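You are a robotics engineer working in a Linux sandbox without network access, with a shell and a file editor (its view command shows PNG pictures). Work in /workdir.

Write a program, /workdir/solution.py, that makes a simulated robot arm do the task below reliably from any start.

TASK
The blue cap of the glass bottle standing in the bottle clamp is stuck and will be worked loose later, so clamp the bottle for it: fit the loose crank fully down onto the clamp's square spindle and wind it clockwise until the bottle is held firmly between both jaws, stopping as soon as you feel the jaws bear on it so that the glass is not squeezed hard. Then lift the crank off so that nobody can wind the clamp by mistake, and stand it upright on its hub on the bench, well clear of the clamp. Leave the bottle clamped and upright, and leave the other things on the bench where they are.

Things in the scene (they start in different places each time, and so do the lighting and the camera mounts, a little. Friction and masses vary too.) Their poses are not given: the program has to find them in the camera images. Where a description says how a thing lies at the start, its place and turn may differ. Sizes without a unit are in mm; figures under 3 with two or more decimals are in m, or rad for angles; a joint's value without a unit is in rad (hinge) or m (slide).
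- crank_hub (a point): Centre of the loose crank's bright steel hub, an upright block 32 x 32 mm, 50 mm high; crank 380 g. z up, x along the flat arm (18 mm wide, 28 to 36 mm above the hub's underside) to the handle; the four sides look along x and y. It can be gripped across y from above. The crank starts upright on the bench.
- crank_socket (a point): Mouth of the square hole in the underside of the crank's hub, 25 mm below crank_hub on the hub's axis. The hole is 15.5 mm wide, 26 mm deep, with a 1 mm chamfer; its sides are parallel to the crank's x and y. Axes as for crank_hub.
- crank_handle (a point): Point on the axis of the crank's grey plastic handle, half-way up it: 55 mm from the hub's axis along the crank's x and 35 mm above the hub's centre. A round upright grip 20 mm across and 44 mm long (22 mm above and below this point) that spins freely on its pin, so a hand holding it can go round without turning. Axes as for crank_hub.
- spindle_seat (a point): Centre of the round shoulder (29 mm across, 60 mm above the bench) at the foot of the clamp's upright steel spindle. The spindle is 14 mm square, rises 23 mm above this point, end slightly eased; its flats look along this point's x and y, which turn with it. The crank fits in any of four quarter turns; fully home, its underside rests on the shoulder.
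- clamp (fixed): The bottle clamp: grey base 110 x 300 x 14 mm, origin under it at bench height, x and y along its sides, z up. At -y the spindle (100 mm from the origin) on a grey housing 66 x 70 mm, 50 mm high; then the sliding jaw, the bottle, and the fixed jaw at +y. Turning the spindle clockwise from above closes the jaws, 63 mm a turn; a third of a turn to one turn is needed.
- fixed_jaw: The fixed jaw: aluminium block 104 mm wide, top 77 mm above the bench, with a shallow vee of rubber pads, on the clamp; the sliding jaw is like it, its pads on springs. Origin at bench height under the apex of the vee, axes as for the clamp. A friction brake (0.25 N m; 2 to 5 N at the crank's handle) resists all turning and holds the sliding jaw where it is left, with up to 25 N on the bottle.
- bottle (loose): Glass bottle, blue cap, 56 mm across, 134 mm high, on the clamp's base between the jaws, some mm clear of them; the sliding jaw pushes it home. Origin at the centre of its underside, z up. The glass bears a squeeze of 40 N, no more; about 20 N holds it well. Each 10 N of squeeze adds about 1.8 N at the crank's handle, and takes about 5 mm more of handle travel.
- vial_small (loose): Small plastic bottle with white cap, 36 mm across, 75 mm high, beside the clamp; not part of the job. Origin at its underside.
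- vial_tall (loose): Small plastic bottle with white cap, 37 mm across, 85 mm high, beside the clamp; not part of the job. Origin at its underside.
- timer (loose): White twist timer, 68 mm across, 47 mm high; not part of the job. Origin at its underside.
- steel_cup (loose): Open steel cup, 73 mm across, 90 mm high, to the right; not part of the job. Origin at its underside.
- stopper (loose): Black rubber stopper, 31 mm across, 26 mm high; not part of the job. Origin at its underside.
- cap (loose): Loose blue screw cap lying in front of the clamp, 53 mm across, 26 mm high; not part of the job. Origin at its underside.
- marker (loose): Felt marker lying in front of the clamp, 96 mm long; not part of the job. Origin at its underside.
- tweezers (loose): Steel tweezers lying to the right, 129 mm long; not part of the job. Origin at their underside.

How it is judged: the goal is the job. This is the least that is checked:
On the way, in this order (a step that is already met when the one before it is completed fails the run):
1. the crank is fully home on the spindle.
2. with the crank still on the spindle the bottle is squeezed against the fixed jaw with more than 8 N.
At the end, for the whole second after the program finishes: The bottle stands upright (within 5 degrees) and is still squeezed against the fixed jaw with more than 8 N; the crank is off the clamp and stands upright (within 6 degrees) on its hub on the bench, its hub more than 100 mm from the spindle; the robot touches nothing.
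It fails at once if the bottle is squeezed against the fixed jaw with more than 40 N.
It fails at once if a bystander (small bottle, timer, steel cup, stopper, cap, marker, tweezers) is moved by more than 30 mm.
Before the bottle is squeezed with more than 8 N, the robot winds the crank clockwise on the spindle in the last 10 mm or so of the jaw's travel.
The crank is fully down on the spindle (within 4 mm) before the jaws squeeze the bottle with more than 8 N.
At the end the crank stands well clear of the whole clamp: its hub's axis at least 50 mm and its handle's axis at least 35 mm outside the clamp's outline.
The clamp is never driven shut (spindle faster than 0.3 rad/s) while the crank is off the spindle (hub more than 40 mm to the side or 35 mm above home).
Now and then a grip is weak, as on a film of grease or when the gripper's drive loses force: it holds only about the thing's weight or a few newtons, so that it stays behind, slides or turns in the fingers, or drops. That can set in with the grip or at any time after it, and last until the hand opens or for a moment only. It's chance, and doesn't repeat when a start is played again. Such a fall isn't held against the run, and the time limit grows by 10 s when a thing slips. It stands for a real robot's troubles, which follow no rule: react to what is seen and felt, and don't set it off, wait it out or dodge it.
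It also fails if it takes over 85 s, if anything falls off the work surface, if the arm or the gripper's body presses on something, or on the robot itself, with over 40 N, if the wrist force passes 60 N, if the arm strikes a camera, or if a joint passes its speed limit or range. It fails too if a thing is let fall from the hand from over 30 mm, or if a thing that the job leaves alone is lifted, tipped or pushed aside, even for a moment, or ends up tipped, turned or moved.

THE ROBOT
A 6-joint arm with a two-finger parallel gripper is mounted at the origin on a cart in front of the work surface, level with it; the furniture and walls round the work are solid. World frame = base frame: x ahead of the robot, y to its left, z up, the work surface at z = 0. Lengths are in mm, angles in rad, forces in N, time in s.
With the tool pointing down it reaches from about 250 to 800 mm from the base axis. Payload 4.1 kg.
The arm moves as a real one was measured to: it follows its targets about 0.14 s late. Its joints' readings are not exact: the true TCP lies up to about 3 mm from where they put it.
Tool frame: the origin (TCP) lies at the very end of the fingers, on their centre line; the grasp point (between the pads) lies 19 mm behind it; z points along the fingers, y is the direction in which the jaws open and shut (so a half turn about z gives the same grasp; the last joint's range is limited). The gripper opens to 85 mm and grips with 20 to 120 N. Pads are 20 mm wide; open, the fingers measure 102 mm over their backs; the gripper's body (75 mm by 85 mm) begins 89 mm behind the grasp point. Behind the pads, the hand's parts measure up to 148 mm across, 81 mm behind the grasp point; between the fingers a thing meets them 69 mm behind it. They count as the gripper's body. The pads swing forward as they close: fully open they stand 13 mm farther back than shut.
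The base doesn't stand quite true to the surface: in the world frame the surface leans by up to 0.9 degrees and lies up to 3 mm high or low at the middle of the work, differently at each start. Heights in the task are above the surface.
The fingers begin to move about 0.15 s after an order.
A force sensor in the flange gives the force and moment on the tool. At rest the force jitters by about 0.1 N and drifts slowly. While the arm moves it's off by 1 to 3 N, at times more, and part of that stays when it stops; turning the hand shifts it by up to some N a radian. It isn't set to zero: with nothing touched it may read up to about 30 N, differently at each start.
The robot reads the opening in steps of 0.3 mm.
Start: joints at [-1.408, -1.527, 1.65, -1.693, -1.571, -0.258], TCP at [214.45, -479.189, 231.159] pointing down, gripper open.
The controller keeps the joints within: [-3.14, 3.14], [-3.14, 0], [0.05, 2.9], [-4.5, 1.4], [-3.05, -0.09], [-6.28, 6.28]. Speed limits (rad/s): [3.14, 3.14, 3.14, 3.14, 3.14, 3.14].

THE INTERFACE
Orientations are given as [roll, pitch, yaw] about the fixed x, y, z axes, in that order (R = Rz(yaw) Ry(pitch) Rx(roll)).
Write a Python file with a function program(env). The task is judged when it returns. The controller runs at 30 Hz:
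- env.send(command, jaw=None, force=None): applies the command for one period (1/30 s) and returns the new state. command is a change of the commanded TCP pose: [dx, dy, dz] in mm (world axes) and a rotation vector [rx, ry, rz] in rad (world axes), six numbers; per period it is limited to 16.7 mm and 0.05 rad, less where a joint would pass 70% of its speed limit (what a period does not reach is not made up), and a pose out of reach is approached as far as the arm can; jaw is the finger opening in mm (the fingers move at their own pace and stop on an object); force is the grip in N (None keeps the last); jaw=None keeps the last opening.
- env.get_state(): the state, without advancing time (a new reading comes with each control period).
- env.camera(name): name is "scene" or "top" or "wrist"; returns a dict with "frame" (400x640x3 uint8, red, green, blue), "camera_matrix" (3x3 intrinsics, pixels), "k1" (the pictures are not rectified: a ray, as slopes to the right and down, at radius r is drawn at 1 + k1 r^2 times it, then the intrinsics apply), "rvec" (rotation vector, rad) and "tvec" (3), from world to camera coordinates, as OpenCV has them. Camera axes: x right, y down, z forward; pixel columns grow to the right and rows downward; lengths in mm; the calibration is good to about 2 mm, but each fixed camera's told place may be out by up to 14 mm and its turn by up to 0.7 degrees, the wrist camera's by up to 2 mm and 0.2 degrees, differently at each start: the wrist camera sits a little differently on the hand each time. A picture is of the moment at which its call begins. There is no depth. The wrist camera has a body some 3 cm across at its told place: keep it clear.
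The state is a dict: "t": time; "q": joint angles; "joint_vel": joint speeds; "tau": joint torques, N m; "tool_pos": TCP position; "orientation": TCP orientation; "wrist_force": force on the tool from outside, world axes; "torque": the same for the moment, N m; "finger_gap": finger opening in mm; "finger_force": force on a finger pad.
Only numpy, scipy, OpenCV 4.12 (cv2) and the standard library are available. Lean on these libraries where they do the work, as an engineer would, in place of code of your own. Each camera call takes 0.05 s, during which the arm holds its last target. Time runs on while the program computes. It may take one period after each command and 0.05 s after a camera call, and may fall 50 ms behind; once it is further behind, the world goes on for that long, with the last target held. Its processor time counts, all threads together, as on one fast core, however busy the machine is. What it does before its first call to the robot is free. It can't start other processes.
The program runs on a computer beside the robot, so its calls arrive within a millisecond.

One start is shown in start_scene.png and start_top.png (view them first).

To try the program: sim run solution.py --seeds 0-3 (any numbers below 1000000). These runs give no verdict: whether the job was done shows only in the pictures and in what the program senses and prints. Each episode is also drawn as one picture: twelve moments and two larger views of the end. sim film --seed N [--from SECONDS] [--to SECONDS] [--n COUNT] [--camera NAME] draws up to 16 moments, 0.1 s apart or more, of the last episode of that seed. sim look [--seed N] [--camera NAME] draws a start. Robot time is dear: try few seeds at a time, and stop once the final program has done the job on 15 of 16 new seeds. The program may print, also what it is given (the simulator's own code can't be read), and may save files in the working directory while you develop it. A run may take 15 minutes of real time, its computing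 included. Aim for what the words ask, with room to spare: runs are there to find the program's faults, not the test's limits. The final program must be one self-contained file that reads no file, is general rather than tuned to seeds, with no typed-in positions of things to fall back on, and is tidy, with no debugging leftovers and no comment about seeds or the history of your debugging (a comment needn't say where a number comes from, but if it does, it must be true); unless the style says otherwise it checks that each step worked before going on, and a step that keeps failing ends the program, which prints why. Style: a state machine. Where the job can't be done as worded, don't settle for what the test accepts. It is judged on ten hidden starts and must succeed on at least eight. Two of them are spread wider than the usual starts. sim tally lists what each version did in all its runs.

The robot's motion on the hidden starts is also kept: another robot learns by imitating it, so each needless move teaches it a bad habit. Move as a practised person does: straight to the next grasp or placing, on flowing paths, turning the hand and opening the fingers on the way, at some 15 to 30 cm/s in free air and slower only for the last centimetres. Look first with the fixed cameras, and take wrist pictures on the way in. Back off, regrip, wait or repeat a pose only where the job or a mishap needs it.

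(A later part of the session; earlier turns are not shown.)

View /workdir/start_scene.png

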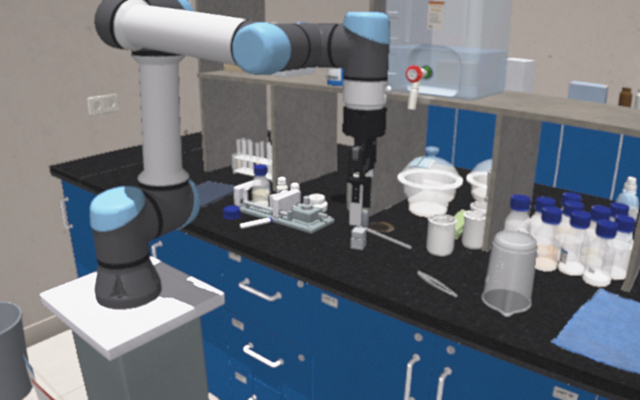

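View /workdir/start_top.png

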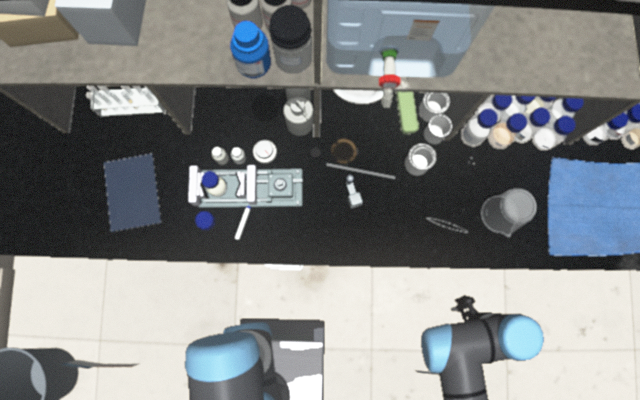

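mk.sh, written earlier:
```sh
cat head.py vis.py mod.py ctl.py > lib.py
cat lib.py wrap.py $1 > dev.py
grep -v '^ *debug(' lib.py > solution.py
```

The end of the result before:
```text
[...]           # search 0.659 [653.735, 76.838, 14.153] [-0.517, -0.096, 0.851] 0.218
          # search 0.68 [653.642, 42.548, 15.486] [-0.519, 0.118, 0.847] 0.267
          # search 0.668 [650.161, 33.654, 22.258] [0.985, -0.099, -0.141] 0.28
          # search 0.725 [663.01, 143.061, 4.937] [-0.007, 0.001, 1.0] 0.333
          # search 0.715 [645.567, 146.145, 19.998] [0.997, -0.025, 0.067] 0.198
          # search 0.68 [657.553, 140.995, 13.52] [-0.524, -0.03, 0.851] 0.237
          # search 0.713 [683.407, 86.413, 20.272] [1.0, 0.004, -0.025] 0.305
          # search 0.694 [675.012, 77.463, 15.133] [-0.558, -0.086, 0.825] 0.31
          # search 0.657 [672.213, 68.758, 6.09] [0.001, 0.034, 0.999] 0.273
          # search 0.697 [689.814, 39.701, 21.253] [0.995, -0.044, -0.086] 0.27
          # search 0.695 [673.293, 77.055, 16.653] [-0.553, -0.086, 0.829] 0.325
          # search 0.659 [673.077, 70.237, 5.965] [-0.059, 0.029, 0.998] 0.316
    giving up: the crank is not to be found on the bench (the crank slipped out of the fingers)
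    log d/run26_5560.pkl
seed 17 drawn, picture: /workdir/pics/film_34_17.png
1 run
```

```bash
cd /workdir && sh mk.sh && cat head.py ctl.py && wc -l *.py
```

```bash
cd /workdir && cat vis.py mod.py
```

```bash
cd /workdir && cat wrap.py fault.py fa.py fb.py fc.py t7.py pl.py; ls d | tail -20; sim tally
```

```text
"""Clamp the bottle: fit the crank on the spindle, wind until the jaws bear, put the crank away.

The top camera gives rough poses; wrist pictures taken on the way refine them by fitting models to edges.
The hand holds the crank by its hub throughout and winds by turning the wrist, so the sensor reads the
spindle's torque directly. Units: mm, rad, N, N m, s.
"""
from collections import Counter, deque



# ---------------------------------------------------------------- the arm

DT = 1 / 30
GRIP_FORCE = 90.0
UP = np.array([0, 0, 1.0])
HAND_OUTLINE = np.vstack([box((-20, 20), (-74, 74), (-110, -95)), box((-40, 40), (-43, 43), (-200, -108)),
                          box((50, 80), (-37, -6), (-205, -174)), box((-55, 55), (-55, 55), (-400, -230))])
FURTHEST_X = 720.0          # the hand is kept short of the shelf at the back of the bench


class Failure(Exception):
    """The job cannot go on."""


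def hand_attitude(yaw, pitch):
    """The hand pointing down, leaning by pitch about the axis on which its fingers shut."""
    return rot([0, 0, yaw]) @ rot([0, pitch, 0]) @ rot([np.pi, 0, 0])


def closing_speed(error, top, braking):
    """Velocity that closes an error as fast as allowed and comes to rest on it."""
    return limited(7 * error, min(top, np.sqrt(2 * braking * np.linalg.norm(error))))


class Arm:
    """Smooth velocity control of the hand, and what the hand feels. p and angles (yaw, pitch) are as commanded."""

    def __init__(self, env):
        self.env = env
        self.state = env.get_state()
        self.p, self.angles = self.tool.p, np.array([self.tool.yaw, 0.0])
        self.v, self.w = np.zeros(3), np.zeros(2)
        self.jaw, self.deadline = None, np.inf
        self.readings, self.free_readings = [], []
        self.zero, self.force_drift, self.twist_drift = np.zeros(4), 0j, np.zeros(3)
        self.width, self.weak_periods, self.faltered = HUB_WIDTH, 0, False
        self.last_held_at = self.p[:2]

    @property
    def t(self):
        return self.state["t"]

    @property
    def gap(self):
        return self.state["finger_gap"]

    @property
    def tool(self):
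        return Pose(self.state["tool_pos"], Rotation.from_euler("xyz", self.state["orientation"]).as_matrix())

    @property
    def yaw(self):
        return self.angles[0]

    @property
    def measured_yaw(self):
        return self.yaw + wrap(self.state["orientation"][2] - self.yaw)

    @property
    def empty(self):
        """The fingers have shut further than the thing they were to hold allows."""
        return self.gap < self.width - 12

    def nearest_yaw(self, yaw, around, period):
        """The yaw, give or take whole periods, that is nearest to around and keeps the wrist well within its range."""
        middle, span = self.measured_yaw + self.state["q"][5], 5.4 - period / 2
        around = np.clip(around, middle - span, middle + span)
        return around + wrap(yaw - around, period)

    def command(self, p, angles):
        if self.t > self.deadline:
            self.deadline = np.inf
            raise Failure("the step does not come to an end")
        turn = Rotation.from_matrix(hand_attitude(*angles) @ hand_attitude(*self.angles).T).as_rotvec()
        self.state = self.env.send([*(p - self.p), *turn], jaw=self.jaw, force=GRIP_FORCE)
        self.p, self.angles = p, angles
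        twist = -self.tool.R[:, 2] @ self.state["torque"]
        self.readings.append(np.r_[self.state["wrist_force"], twist, self.measured_yaw])
        weak = self.state["finger_force"] < 0.7 * GRIP_FORCE or self.gap > HUB_WIDTH
        self.weak_periods = self.weak_periods + 1 if weak else 0
        self.faltered |= weak
        if not weak:
            self.last_held_at = self.p[:2]

    def drive(self, v, yaw_rate=0.0, pitch_rate=0.0):
        """One control period, with the commanded velocity eased towards the given one."""
        self.v = self.v + limited(np.asarray(v, float) - self.v, 1000 * DT)
        self.w = self.w + limited(np.array([yaw_rate, pitch_rate]) - self.w, 5 * DT)
        self.command(self.p + self.v * DT, self.angles + self.w * DT)

    def steer(self, goal, angles, across=1.0, vertical=220.0):
        """One period of free flight towards a goal; across scales the sideways and the yaw speed."""
        error, turn = goal - self.p, angles - self.angles
        v = np.r_[closing_speed(error[:2], 260 * across, 550), closing_speed(error[2:], vertical, 550)]
        w = np.r_[closing_speed(turn[:1], 1.45 * across, 3.5), closing_speed(turn[1:], 0.6, 2.0)]
        self.drive(limited(v, 290), *limited(w, 1.45))
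        self.free_readings.append(self.readings[-1])

    def stop(self):
        """Stop at once, taking the command back to where the hand really is."""
        self.v, self.w = np.zeros(3), np.zeros(2)
        p, yaw = self.tool.p, self.measured_yaw
        while True:
            self.command(self.p + limited(p - self.p, 10), self.angles + [np.clip(yaw - self.yaw, -0.048, 0.048), 0])
            if np.allclose(self.p, p) and np.isclose(self.yaw, yaw):
                return

    def tare(self):
        """Zero the sensor. Its offsets go round with the hand's yaw; how they do is fitted to the free flight."""
        past = np.array(self.free_readings)
        turn, force = np.exp(1j * past[:, 4]), past[:, 0] + 1j * past[:, 1]
        turn -= turn.mean()
        self.force_drift = np.vdot(turn, force) / (np.vdot(turn, turn).real + 1.0)
        self.twist_drift = fit_wave(past[:, 4], past[:, 3], np.ones(len(past)), 0.002)
        self.zero = np.zeros(4)
        self.zero = self.felt(5)

    def felt(self, count=1):
        """Force (x, y, z) and twist about the hand's axis since the last tare, over the last count readings."""
        recent = np.mean(self.readings[-count:], 0)
        drift = self.force_drift * np.exp(1j * recent[4])
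        return recent[:4] - self.zero - [drift.real, drift.imag, 0, wave(recent[4]) @ self.twist_drift]

    def bumped(self):
        """The force has jumped by more than free flight explains."""
        return np.linalg.norm(self.readings[-1][:3] - np.median(self.readings[-15:], 0)[:3]) > 16

    def yielding(self):
        """Sideways velocity that gives way to the force on the hand."""
        force = self.felt(2)[:2]
        return limited(0.35 * (force - limited(force, 1.0)), 8)


# ---------------------------------------------------------------- the job

OPENING = 52.0
GRIP_HEIGHT = 20.0          # fingertips above the hub's underside
LOOK_HEIGHT = 95.0          # fingertips clear of the standing crank's handle
CARRY_HEIGHT = 66.0         # hub's underside: the crank's arm then passes over the tallest thing near its way
HOVER = 9.0                 # hub's underside above the spindle's tip
SQUEEZE = 20.0
VIEWPOINTS = np.array([[35.0, -55, 0], [95, -15, 0], [40, 75, 0]])   # where the spindle shows past the held crank
WRIST_LIMIT = 6.15
LEAST_VIEWING_YAW = -0.45   # turned further clockwise, the hand hides what it is moving towards
MOST_VISITS = 6


class SqueezeGauge:
    """Reads the squeeze from the spindle's torque: what it has above the course of brake friction and sensor drift."""

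    def __init__(self, start_yaw):
        self.start_yaw = start_yaw
        self.furthest = 2 * SOCKET_PLAY + 0.1
        self.history = []
        self.course, self.nipped_at = None, None

    def read(self, yaw, torque):
        turned = self.start_yaw - yaw
        advancing, self.furthest = turned > self.furthest, max(turned, self.furthest)
        if self.nipped_at is None:
            if advancing:
                self.history.append((turned, torque))
            before = np.array([past for past in self.history if past[0] < turned - 0.12])
            if len(before) < 8:
                return 0.0
            self.course = fit_wave(*before.T, np.exp(before[:, 0] - turned), 0.05)
        squeeze = (torque - wave(turned) @ self.course) / TORQUE_PER_NEWTON
        if self.nipped_at is None:
            self.nipped_at = turned if squeeze > 5 else None
        elif advancing and -5 < squeeze < min(12, 0.5 * SQUEEZE_PER_RAD * (turned - self.nipped_at)):
            self.nipped_at = None               # too soft for the jaws' springs: the bottle is only being pushed along
        return squeeze


class Job:
    """The state machine. Each state is a method that does its step, checks it and returns the next state."""

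    def __init__(self, env):
        self.env, self.arm = env, Arm(env)
        self.mount = None                       # the tool's pose in the wrist camera's frame
        self.clamp, self.clamp_seen = None, False
        self.crank, self.crank_seen = None, False
        self.held, self.held_seen = None, False  # the crank's pose in the tool's frame
        self.votes = np.zeros(len(SPINDLE_YAWS))
        self.jaw_places = []
        self.bare = np.zeros(BenchMap.SHAPE)
        self.chores = deque()                   # picture work, done a piece in each control period
        self.home = None                        # where the fingertips are when the crank is home
        self.gauge = None
        self.clamped = False
        self.trouble = "no reason known"

    def run(self):
        visits, state = Counter(), self.look
        while state:
            visits[state.__name__] += 1
            if visits[state.__name__] > MOST_VISITS:
                raise Failure(f"'{state.__name__}' keeps failing: {self.trouble}")
            print(f"{self.arm.t:5.1f} s  {state.__name__}")
            self.arm.deadline = self.arm.t + 20
            state = state()

    def mishap(self, what, state):
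        self.trouble = what
        print(f"{self.arm.t:5.1f} s  {what}")
        return state

    # ------------------------------------------------------------ seeing

    def picture(self):
        """A wrist picture, the tool's pose in it and the bodies that hide things in it."""
        view = View(self.env.camera("wrist"))
        tool = view.to_camera.inv() * self.mount
        return view, tool, hand_bodies(tool, max(self.arm.gap, HUB_WIDTH))

    def do_chore(self):
        if self.chores:
            chore, *args = self.chores.popleft()
            chore(*args)

    def queue_surroundings(self, view, hidden):
        self.chores.extend([(self.see_clamp, view, hidden), (self.see_bench, view, hidden)])

    def see_crank(self, view, hidden, guess, least_share=0.72):
        pose, share = fit(view, crank_edges, guess, [12, 12, 4, 0.008, 0.008, 0.3], hidden)
        debug('crank', self.arm.t, pose.p, pose.yaw, share)
        if share > least_share:
            self.crank, self.crank_seen = pose, True
        return share > least_share

    def see_clamp(self, view, hidden):
        guess = self.clamp if self.clamp_seen else slide(view, clamp_edges, self.clamp, 40, hidden)
        overhead = self.clamp_seen and np.linalg.norm(self.arm.p[:2] - guess.p[:2]) < 80
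        if not overhead and view.shows(guess(DARK_RING), hidden).mean() < 0.7:
            return
        spread = [3, 3, 2, 0.005, 0.005, 0.02] if self.clamp_seen else [15, 15, 5, 0.008, 0.008, 0.1]
        pose, share = fit(view, clamp_edges, guess, spread, hidden, fewest=80)
        debug('clamp', self.arm.t, pose.p, pose.yaw, share)
        if share > 0.58:
            self.clamp, self.clamp_seen = pose, True
            self.chores.appendleft((self.see_spindle_and_jaw, view, hidden, pose))

    def see_spindle_and_jaw(self, view, hidden, clamp):
        votes = spindle_votes(view, clamp, hidden)
        self.votes += votes
        place = jaw_position(view, clamp, hidden)
        debug('   spindle', np.degrees(spindle_yaw(votes)), votes.max(), place)
        if place is not None:
            self.jaw_places.append(place)

    def see_bench(self, view, hidden):
        bench = BenchMap(view, self.bench_z + 10, hidden)
        if bench.seen.any():
            self.bare += bench.bare()

    def see_held(self, view, tool, hidden):
        """Measure how the crank sits in the fingers; False if it is not where a held crank can be."""
        spread = [3, 0.3, 3, 0.002, 0.05, 0.002] if self.held_seen else [2, 2, 3, 0.002, 0.004, 0.002]
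        if self.arm.faltered:
            spread = [4, 0.3 if self.held_seen else 2, 6, 0.002, 0.1, 0.002]
        over_clamp = outside_base(self.clamp, tool.p[:2]) < 70 and tool.p[2] > self.bench_z + 60
        pose, share = fit(view, crank_edges_from_above if over_clamp else crank_edges, tool * self.held, spread, hidden)
        held = tool.inv() * pose
        debug('held', self.arm.t, held.p, self.upright_pitch(held), share, over_clamp)
        if share < 0.5:
            return over_clamp and self.held_seen and not self.arm.faltered
        if self.arm.faltered or not self.held_seen or np.linalg.norm(held.p - self.held.p) > 3:
            self.held, self.held_seen, self.arm.faltered = held, True, False
        return True

    @property
    def bench_z(self):
        return self.clamp.p[2] - SEAT_HEIGHT

    @staticmethod
    def upright_pitch(held):
        """The hand's pitch that stands the held crank upright."""
        pitch = -np.arctan2(held.R[0, 2], -held.R[2, 2])
        return pitch if abs(pitch) > 0.02 else 0.0

    def turn_seen(self):
        """How far the crank must turn to nip the bottle, by the jaw's place; None if that was not seen for sure."""
        places = np.array(self.jaw_places)
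        if len(places) and np.mean(np.abs(places - np.median(places)) < 2) > 0.6:
            return (JAW_SHUT - np.median(places)) / JAW_PER_RAD + SOCKET_PLAY
        return None

    def tool_place(self, mouth, yaw):
        """Fingertip position and hand angles that put the held crank upright with its socket at mouth."""
        angles = np.array([yaw, self.upright_pitch(self.held)])
        return mouth - hand_attitude(*angles) @ self.held.p, angles

    def safe_height(self, distance):
        """Height for the carried hub's underside at a distance from the spindle."""
        return self.clamp.p[2] + np.interp(distance, [45, 100, 135], [SPINDLE_HEIGHT + HOVER, 0, -SEAT_HEIGHT])

    def free_spot(self, handle, near, clearance):
        """The bare place close to near where the crank can stand, its hub at least clearance from the clamp."""
        xy = BenchMap.XY
        room = cv2.distanceTransform(np.uint8(self.bare > 0), cv2.DIST_L2, 5) * BenchMap.CELL
        spare = np.minimum(room - 40, BenchMap.at(room, xy + handle) - 20)
        allowed = ((spare > 0) & (outside_base(self.clamp, xy) > clearance)
                   & (outside_base(self.clamp, xy + handle) > clearance - 25)
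                   & ((xy - self.clamp.p[:2]) @ self.clamp.R[:2, 1] < BASE_Y[0]) & (np.linalg.norm(xy, axis=-1) < 740))
        if not allowed.any():
            raise Failure("no bare place seen on the bench to stand the crank")
        cost = np.linalg.norm(xy - near, axis=-1) + 5 * np.maximum(25 - spare, 0)
        return np.r_[xy[allowed][cost[allowed].argmin()], self.bench_z]

    def put_away(self):
        """The crank stands upright on the bench, well clear of the clamp."""
< truncated lines 322-472 >
...elf.upright_pitch(self.held)) > 0.1:
                    return self.mishap("the crank has slipped in the fingers", self.set_down)
                self.queue_surroundings(view, hidden + crank_bodies(tool * self.held))
                aimed, blind_looks = to_go < 8, blind_looks + (not squared)
                due = arm.t + (0 if aimed else 0.25)
                if blind_looks > 12:
                    return self.mishap("the spindle is not seen", self.set_down)

    def fit_crank(self):
        """Lower the crank over the spindle, giving way sideways, until it rests on the shoulder."""
        arm = self.arm
        arm.tare()
        deadline = arm.t + 9
        while arm.t < deadline:
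            height = arm.p[2] - self.home[2]
            at_tip = 1 - ramp(abs(height - SPINDLE_HEIGHT + 2), 3, 5.5)
            arm.drive([*arm.yielding(), -(45 - 33 * max(at_tip, 1 - ramp(height, 3, 7)))])
            height = arm.tool.p[2] - self.home[2]
            if arm.faltered and height > SPINDLE_HEIGHT - 1:
                arm.stop()
                return self.mishap("the grip faltered above the spindle", self.carry)
            if arm.felt()[2] > 4.5 or height < -4 or arm.empty:
                arm.stop()
                debug('contact', arm.t, height, arm.felt())
                if height < -4 or arm.empty or (arm.faltered and height < SPINDLE_HEIGHT - 5):
                    self.home[:2] = arm.p[:2]
                    return self.mishap("the crank has slid in the fingers", self.regrip)
                if height < 3.5:
                    self.home = arm.p.copy()
                    return self.wind
                if not self.feel_for_hole():
                    break
        self.votes *= 0.1
        return self.mishap("the crank does not go home on the spindle", self.lift_off)

    def feel_for_hole(self):
        """Press lightly and circle outwards, turning to and fro, until the crank sinks."""
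        arm = self.arm
        top, phase, deadline = arm.tool.p[2], 0.0, arm.t + 5
        while arm.t < deadline and not arm.faltered:
            force = arm.felt(2)[:3]
            if arm.tool.p[2] < top - 2.5:
                return True
            seeking = force[2] > 2.5 and np.linalg.norm(force[:2]) < 6
            phase += DT * seeking
            spiral = (1 + 5j * phase) * np.exp(5j * phase) * seeking
            twist = min(0.04 * phase, 0.1) * 6.5 * np.cos(6.5 * phase) * seeking
            sink = 0.35 * (force[2] - 6) - 5 * (force[2] < 1.5)
            arm.drive([*(arm.yielding() + [spiral.real, spiral.imag]), sink], twist)
        return False

    def wind(self):
        """Turn clockwise, briskly while the jaw is seen to be far from the bottle, until the torque shows the squeeze."""
        arm = self.arm
        gauge = self.gauge = self.gauge or SqueezeGauge(arm.measured_yaw)
        expected = self.turn_seen()
        orbit, steady = 0j, 0
        while steady < 3:
            torque = arm.felt(2)[3]
            squeeze = gauge.read(arm.measured_yaw, torque)
            rate = 0.35 + 0.8 * ramp(expected - (gauge.start_yaw - arm.yaw), 0.3, 0.65) if expected else 0.6
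            if gauge.nipped_at is not None:
                if arm.w[0] < -0.5:
                    arm.stop()
                coming = SQUEEZE_PER_RAD * (arm.measured_yaw - arm.yaw)
                rate = np.clip(0.06 * (SQUEEZE - squeeze - coming), 0, 0.35)
                steady = steady + 1 if squeeze > SQUEEZE - 2.5 else 0
            # The hub's axis is a little off the tool's, so the fingertips must go round a small circle, which is learnt.
            heading = np.exp(1j * arm.yaw)
            give = complex(*arm.yielding())
            orbit += 1.2 * give / heading * abs(arm.w[0]) * DT
            across = give + orbit * heading * abs(arm.w[0])
            arm.drive([across.real, across.imag, 0], -rate)
            if arm.faltered:
                arm.stop()
                self.slacken()
                return self.mishap("the grip faltered while winding", self.regrip)
            if arm.state["q"][5] > WRIST_LIMIT:
                raise Failure("the jaws do not bear on the bottle within the wrist's travel")
            if np.linalg.norm(arm.felt()[:3]) > 35 or torque > 0.9:
                arm.stop()
                raise Failure("the spindle jams")
        print(f"{arm.t:5.1f} s  squeeze felt: {squeeze:.0f} N after {gauge.furthest / (2 * np.pi):.2f} turns")
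        debug('wound', gauge.furthest, expected, gauge.nipped_at, gauge.course, self.jaw_places)
        self.clamped = True
        self.slacken()
        return self.lift_off

    def regrip(self):
        """Take a fresh grip on the crank where it sits on the spindle."""
        arm = self.arm
        self.open_hand()
        crank = Pose.upright(self.clamp.p, (Pose(arm.p, hand_attitude(*arm.angles)) * self.held).yaw)
        self.home[2] = self.clamp.p[2] + GRIP_HEIGHT
        angles = np.array([arm.yaw, 0.0])
        if not self.fly(self.home, angles, 3.0) or not self.shut_hand(self.home, angles, HUB_WIDTH):
            return self.mishap("no firm grip on the hub on the spindle", self.regrip if arm.gap > 20 else self.search)
        arm.stop()
        self.held = Pose(self.held.p * [0, 1, 0] + GRIP_HEIGHT * UP, hand_attitude(*angles).T @ crank.R)
        view, tool, hidden = self.picture()
        pose, share = fit(view, crank_edges_from_above, tool * self.held, [2, 1, 5, 0.002, 0.01, 0.002], hidden)
        debug('regrip', pose.p - self.clamp.p, share)
        if share > 0.55 and pose.p[2] - self.clamp.p[2] > 3.5 and not self.clamped:
            return self.mishap("the crank is not home on the spindle", self.fit_crank)
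        return self.lift_off if self.clamped else self.wind

    def lift_off(self):
        """Draw the crank straight up off the spindle."""
        arm = self.arm
        while arm.p[2] < self.home[2] + SPINDLE_HEIGHT + 5:
            arm.drive([*arm.yielding(), 70])
            if arm.faltered and arm.tool.p[2] < self.home[2] + SPINDLE_HEIGHT - 6:
                arm.stop()
                return self.mishap("the grip faltered on the spindle", self.regrip)
            if arm.felt()[2] < -22:
                arm.stop()
                return self.mishap("the crank sticks on the spindle", self.regrip)
        return self.set_down

    def set_down(self):
        """Stand the held crank on the nearest bare place: for good if the bottle is clamped, else to grip it anew."""
        arm = self.arm
        handle = (hand_attitude(arm.yaw, 0) @ self.held.R)[:2, 0]
        handle *= HANDLE_RADIUS / np.linalg.norm(handle)
        near = arm.p[:2] + 0.15 * arm.v[:2]
        if arm.faltered and np.linalg.norm(near - self.crank.p[:2]) < 20:
            spot = self.crank.p.copy()
        else:
            spot = self.free_spot(handle, near, 90 if self.clamped else 50)
        debug('spot', spot)
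        yaw, looked, unsure = arm.yaw, False, arm.faltered or not self.clamped
        started = arm.t
        while True:
            goal, angles = self.tool_place(spot, yaw)
            off = np.linalg.norm(goal[:2] - arm.p[:2])
            from_spindle = np.linalg.norm(self.clamp.p[:2] - arm.p[:2])
            mouth_z = arm.p[2] - goal[2] + spot[2]
            unsure |= arm.faltered
            last = 28 if unsure else 7
            needed = spot[2] + last + (CARRY_HEIGHT - last) * ramp(off, 2, 45)
            height = max(needed, self.safe_height(from_spindle) + 2)
            if off < (8 if unsure else 3) and mouth_z < spot[2] + last + 3:
                break
            arm.steer(goal + (height - spot[2]) * UP, angles, across=0.1 + 0.9 * ramp(mouth_z - height, -30, -3))
            if arm.empty:
                return self.mishap("the crank slipped out of the fingers", self.search)
            if arm.t > started + 0.5 and arm.bumped():
                arm.stop()
                if off < 15:
                    break
                self.fly(arm.p + 20 * UP, arm.angles)
                return self.mishap("the crank bumped into something", self.set_down)
            if not looked and off < 45 and not arm.weak_periods:
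                looked, unsure = True, not self.see_held(*self.picture())
        self.touch_down(goal, angles)
        debug('down', arm.p - goal)
        if arm.empty:
            return self.mishap("the crank slipped out of the fingers", self.search)
        self.crank = Pose.upright((arm.tool * self.held).p, (arm.tool * self.held).yaw)
        self.crank.p[2] = min(self.crank.p[2], spot[2] + 3)
        return self.let_go

    def let_go(self):
        """Open the fingers and see how the crank stands; when it is put away, draw the hand clear and finish."""
        arm = self.arm
        self.open_hand()
        if self.clamped:
            above = np.r_[arm.p[:2], self.bench_z + LOOK_HEIGHT]
            if not self.fly(above, np.array([arm.yaw, 0.0])):
                return self.mishap("the hand bumped into something", self.search)
        view, _, hidden = self.picture()
        if not self.see_crank(view, hidden, self.crank):
            return self.mishap("the crank is not standing where it was left", self.search)
        return None if self.clamped and self.put_away() else self.approach

    def search(self):
        """Rise and look for a crank that is no longer where it was held or left."""
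        arm = self.arm
        arm.jaw = OPENING
        if self.home is not None and self.held is not None and np.linalg.norm(arm.tool.p[:2] - self.home[:2]) < 25:
            self.fly(np.r_[self.home[:2], self.clamp.p[2] + LOOK_HEIGHT], np.array([arm.yaw, 0.0]))
            view, tool, hidden = self.picture()
            guess = Pose.upright(self.clamp.p, (tool * self.held).yaw)
            pose, share = fit(view, crank_edges_from_above, guess, [1, 1, 4, 0.01, 0.01, 0.1], hidden)
            debug('on spindle', pose.p - guess.p, share)
            if share > 0.55:
                return self.regrip
        place = self.crank.p[:2] if self.held is None else arm.last_held_at
        self.held = None
        back = arm.yaw + np.pi * np.sign(arm.state["q"][5])
        for height, ahead, yaw in ((170, 60, arm.yaw), (280, 90, arm.yaw), (240, 50, back)):
            self.fly(np.r_[arm.p[:2], max(arm.p[2], 140)], arm.angles, 35)
            self.fly(np.r_[place, height] - hand_attitude(yaw, 0) @ [ahead, 0, 0], np.array([yaw, 0.0]), 1.0)
            view, _, hidden = self.picture()
            best = (0.7, None)
            for _, guess in spot_crank(view, self.clamp, STANDING + FALLEN, hidden, near=place):
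                pose, share = fit(view, crank_edges, guess, [6, 6, 6, 0.1, 0.1, 0.1], hidden, fewest=80)
                debug('search', _, pose.p, pose.R[2], share)
                best = max(best, (share, pose), key=lambda f: f[0])
                if share > 0.82:
                    break
            if best[1] is not None:
                self.crank, self.crank_seen = best[1], True
                if self.crank.tilt > 0.2:
                    return self.stand_up
                self.see_crank(view, hidden, Pose.upright(self.crank.p, self.crank.yaw))
                return None if self.clamped and self.put_away() else self.approach
        raise Failure(f"the crank is not to be found on the bench ({self.trouble})")

    def hand_has_room(self, tip, angles):
        """The leaning hand and wrist stay clear of the clamp and its neighbours, of the shelf and of the base."""
        points = Pose(tip, hand_attitude(*angles))(HAND_OUTLINE)
        by_bottle = (points - self.clamp.p) @ self.clamp.R[:, 1] > 100
        floor = self.bench_z + np.where(outside_base(self.clamp, points[:, :2]) < 60, 95 + 65 * by_bottle, 40)
        reach = np.linalg.norm(points[:, :2], axis=1)
        return (points[:, 2] > floor).all() and points[:, 0].max() < FURTHEST_X and reach.min() > 230

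    def stand_up(self):
        """Take a fallen crank by its handle with the hand leaning one way, and stand it up by leaning the other.

        Where there is no room to lean far enough it is left nearly upright, and drops onto its hub when let go.
        """
        arm, crank = self.arm, self.crank
        tip = crank([HANDLE_RADIUS, 0, 62])
        yaw = arm.nearest_yaw(np.arctan2(-crank.R[1, 2], -crank.R[0, 2]), arm.yaw, 2 * np.pi)
        leans = np.linspace(min(crank.tilt, np.pi / 4), 0, 6)
        lean = next((a for a in leans if self.hand_has_room(tip, [yaw, -a])), 0.0)
        pick = np.array([yaw, -lean])
        along = hand_attitude(*pick)[:, 2]
        tip = tip + 5 * along
        arm.jaw = 40.0
        if not (self.fly(np.r_[tip[:2], self.bench_z + 130], np.array([yaw, 0.0]), 40)
                and self.fly(tip - 60 * along, pick, 4) and self.fly(tip, pick, 3) and self.shut_hand(tip, pick, 20)):
            self.open_hand(40)
            return self.mishap("no firm grip on the fallen crank's handle", self.search)
        counter_lean = min(crank.tilt - lean, 0.9)
        tilt_left = crank.tilt - lean - counter_lean
        if counter_lean > 0.1:
            yaw = arm.nearest_yaw(self.clamp.yaw - np.pi / 2, yaw, 2 * np.pi)
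        place = np.array([yaw, counter_lean])
        # A crank that lay flat hangs from its free-spinning handle, and so comes up with its hub on the far side.
        handle = HANDLE_RADIUS * np.array([np.cos(yaw), np.sin(yaw)]) * (1 if crank.tilt > 1 else -1)
        self.bare[np.linalg.norm(BenchMap.XY - crank([20, 0, 30])[:2], axis=-1) < 45] += 3
        tip_height = crank.inv()(tip)[2] * np.cos(tilt_left) + (HANDLE_RADIUS + HUB_WIDTH / 2) * np.sin(tilt_left)
        stand = self.free_spot(handle, tip[:2] - handle, 90) + [*handle, tip_height]
        height = self.bench_z + 135
        if (self.fly(np.r_[tip[:2], height], np.array([pick[0], 0.0]), 25)
                and self.fly(np.r_[stand[:2], height], np.array([yaw, 0.0]), 25)
                and self.fly(np.r_[stand[:2], height - 15], place, 15) and not arm.empty):
            self.fly(stand + 14 * UP, place, 3)
            self.touch_down(stand, place)
        self.open_hand(40)
        self.crank = Pose.upright(np.r_[arm.p[:2] - handle, self.bench_z], yaw)
        self.fly(arm.p - 60 * hand_attitude(*arm.angles)[:, 2], arm.angles, 20)
        return self.search


def program(env):
    job = Job(env)
    try:
        job.run()
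        print("done: the bottle is clamped and the crank stands clear of the clamp")
    except Failure as failure:
        job.arm.stop()
        print(f"giving up: {failure}")
    64 cal.py
   728 ctl.py
  1226 dev.py
    23 fa.py
    22 fault.py
    23 fb.py
    29 fc.py
    18 g.py
     8 head.py
  1204 lib.py
   265 mod.py
    10 p0.py
    23 p1.py
    17 pl.py
  1193 solution.py
    28 t1.py
    12 t10.py
    18 t11.py
    20 t12.py
    21 t13.py
    22 t2.py
    19 t3.py
    15 t4.py
    13 t5.py
    26 t6.py
     8 t7.py
    43 t8.py
    21 t9.py
    21 v.py
   203 vis.py
    22 wrap.py
  5365 total
```

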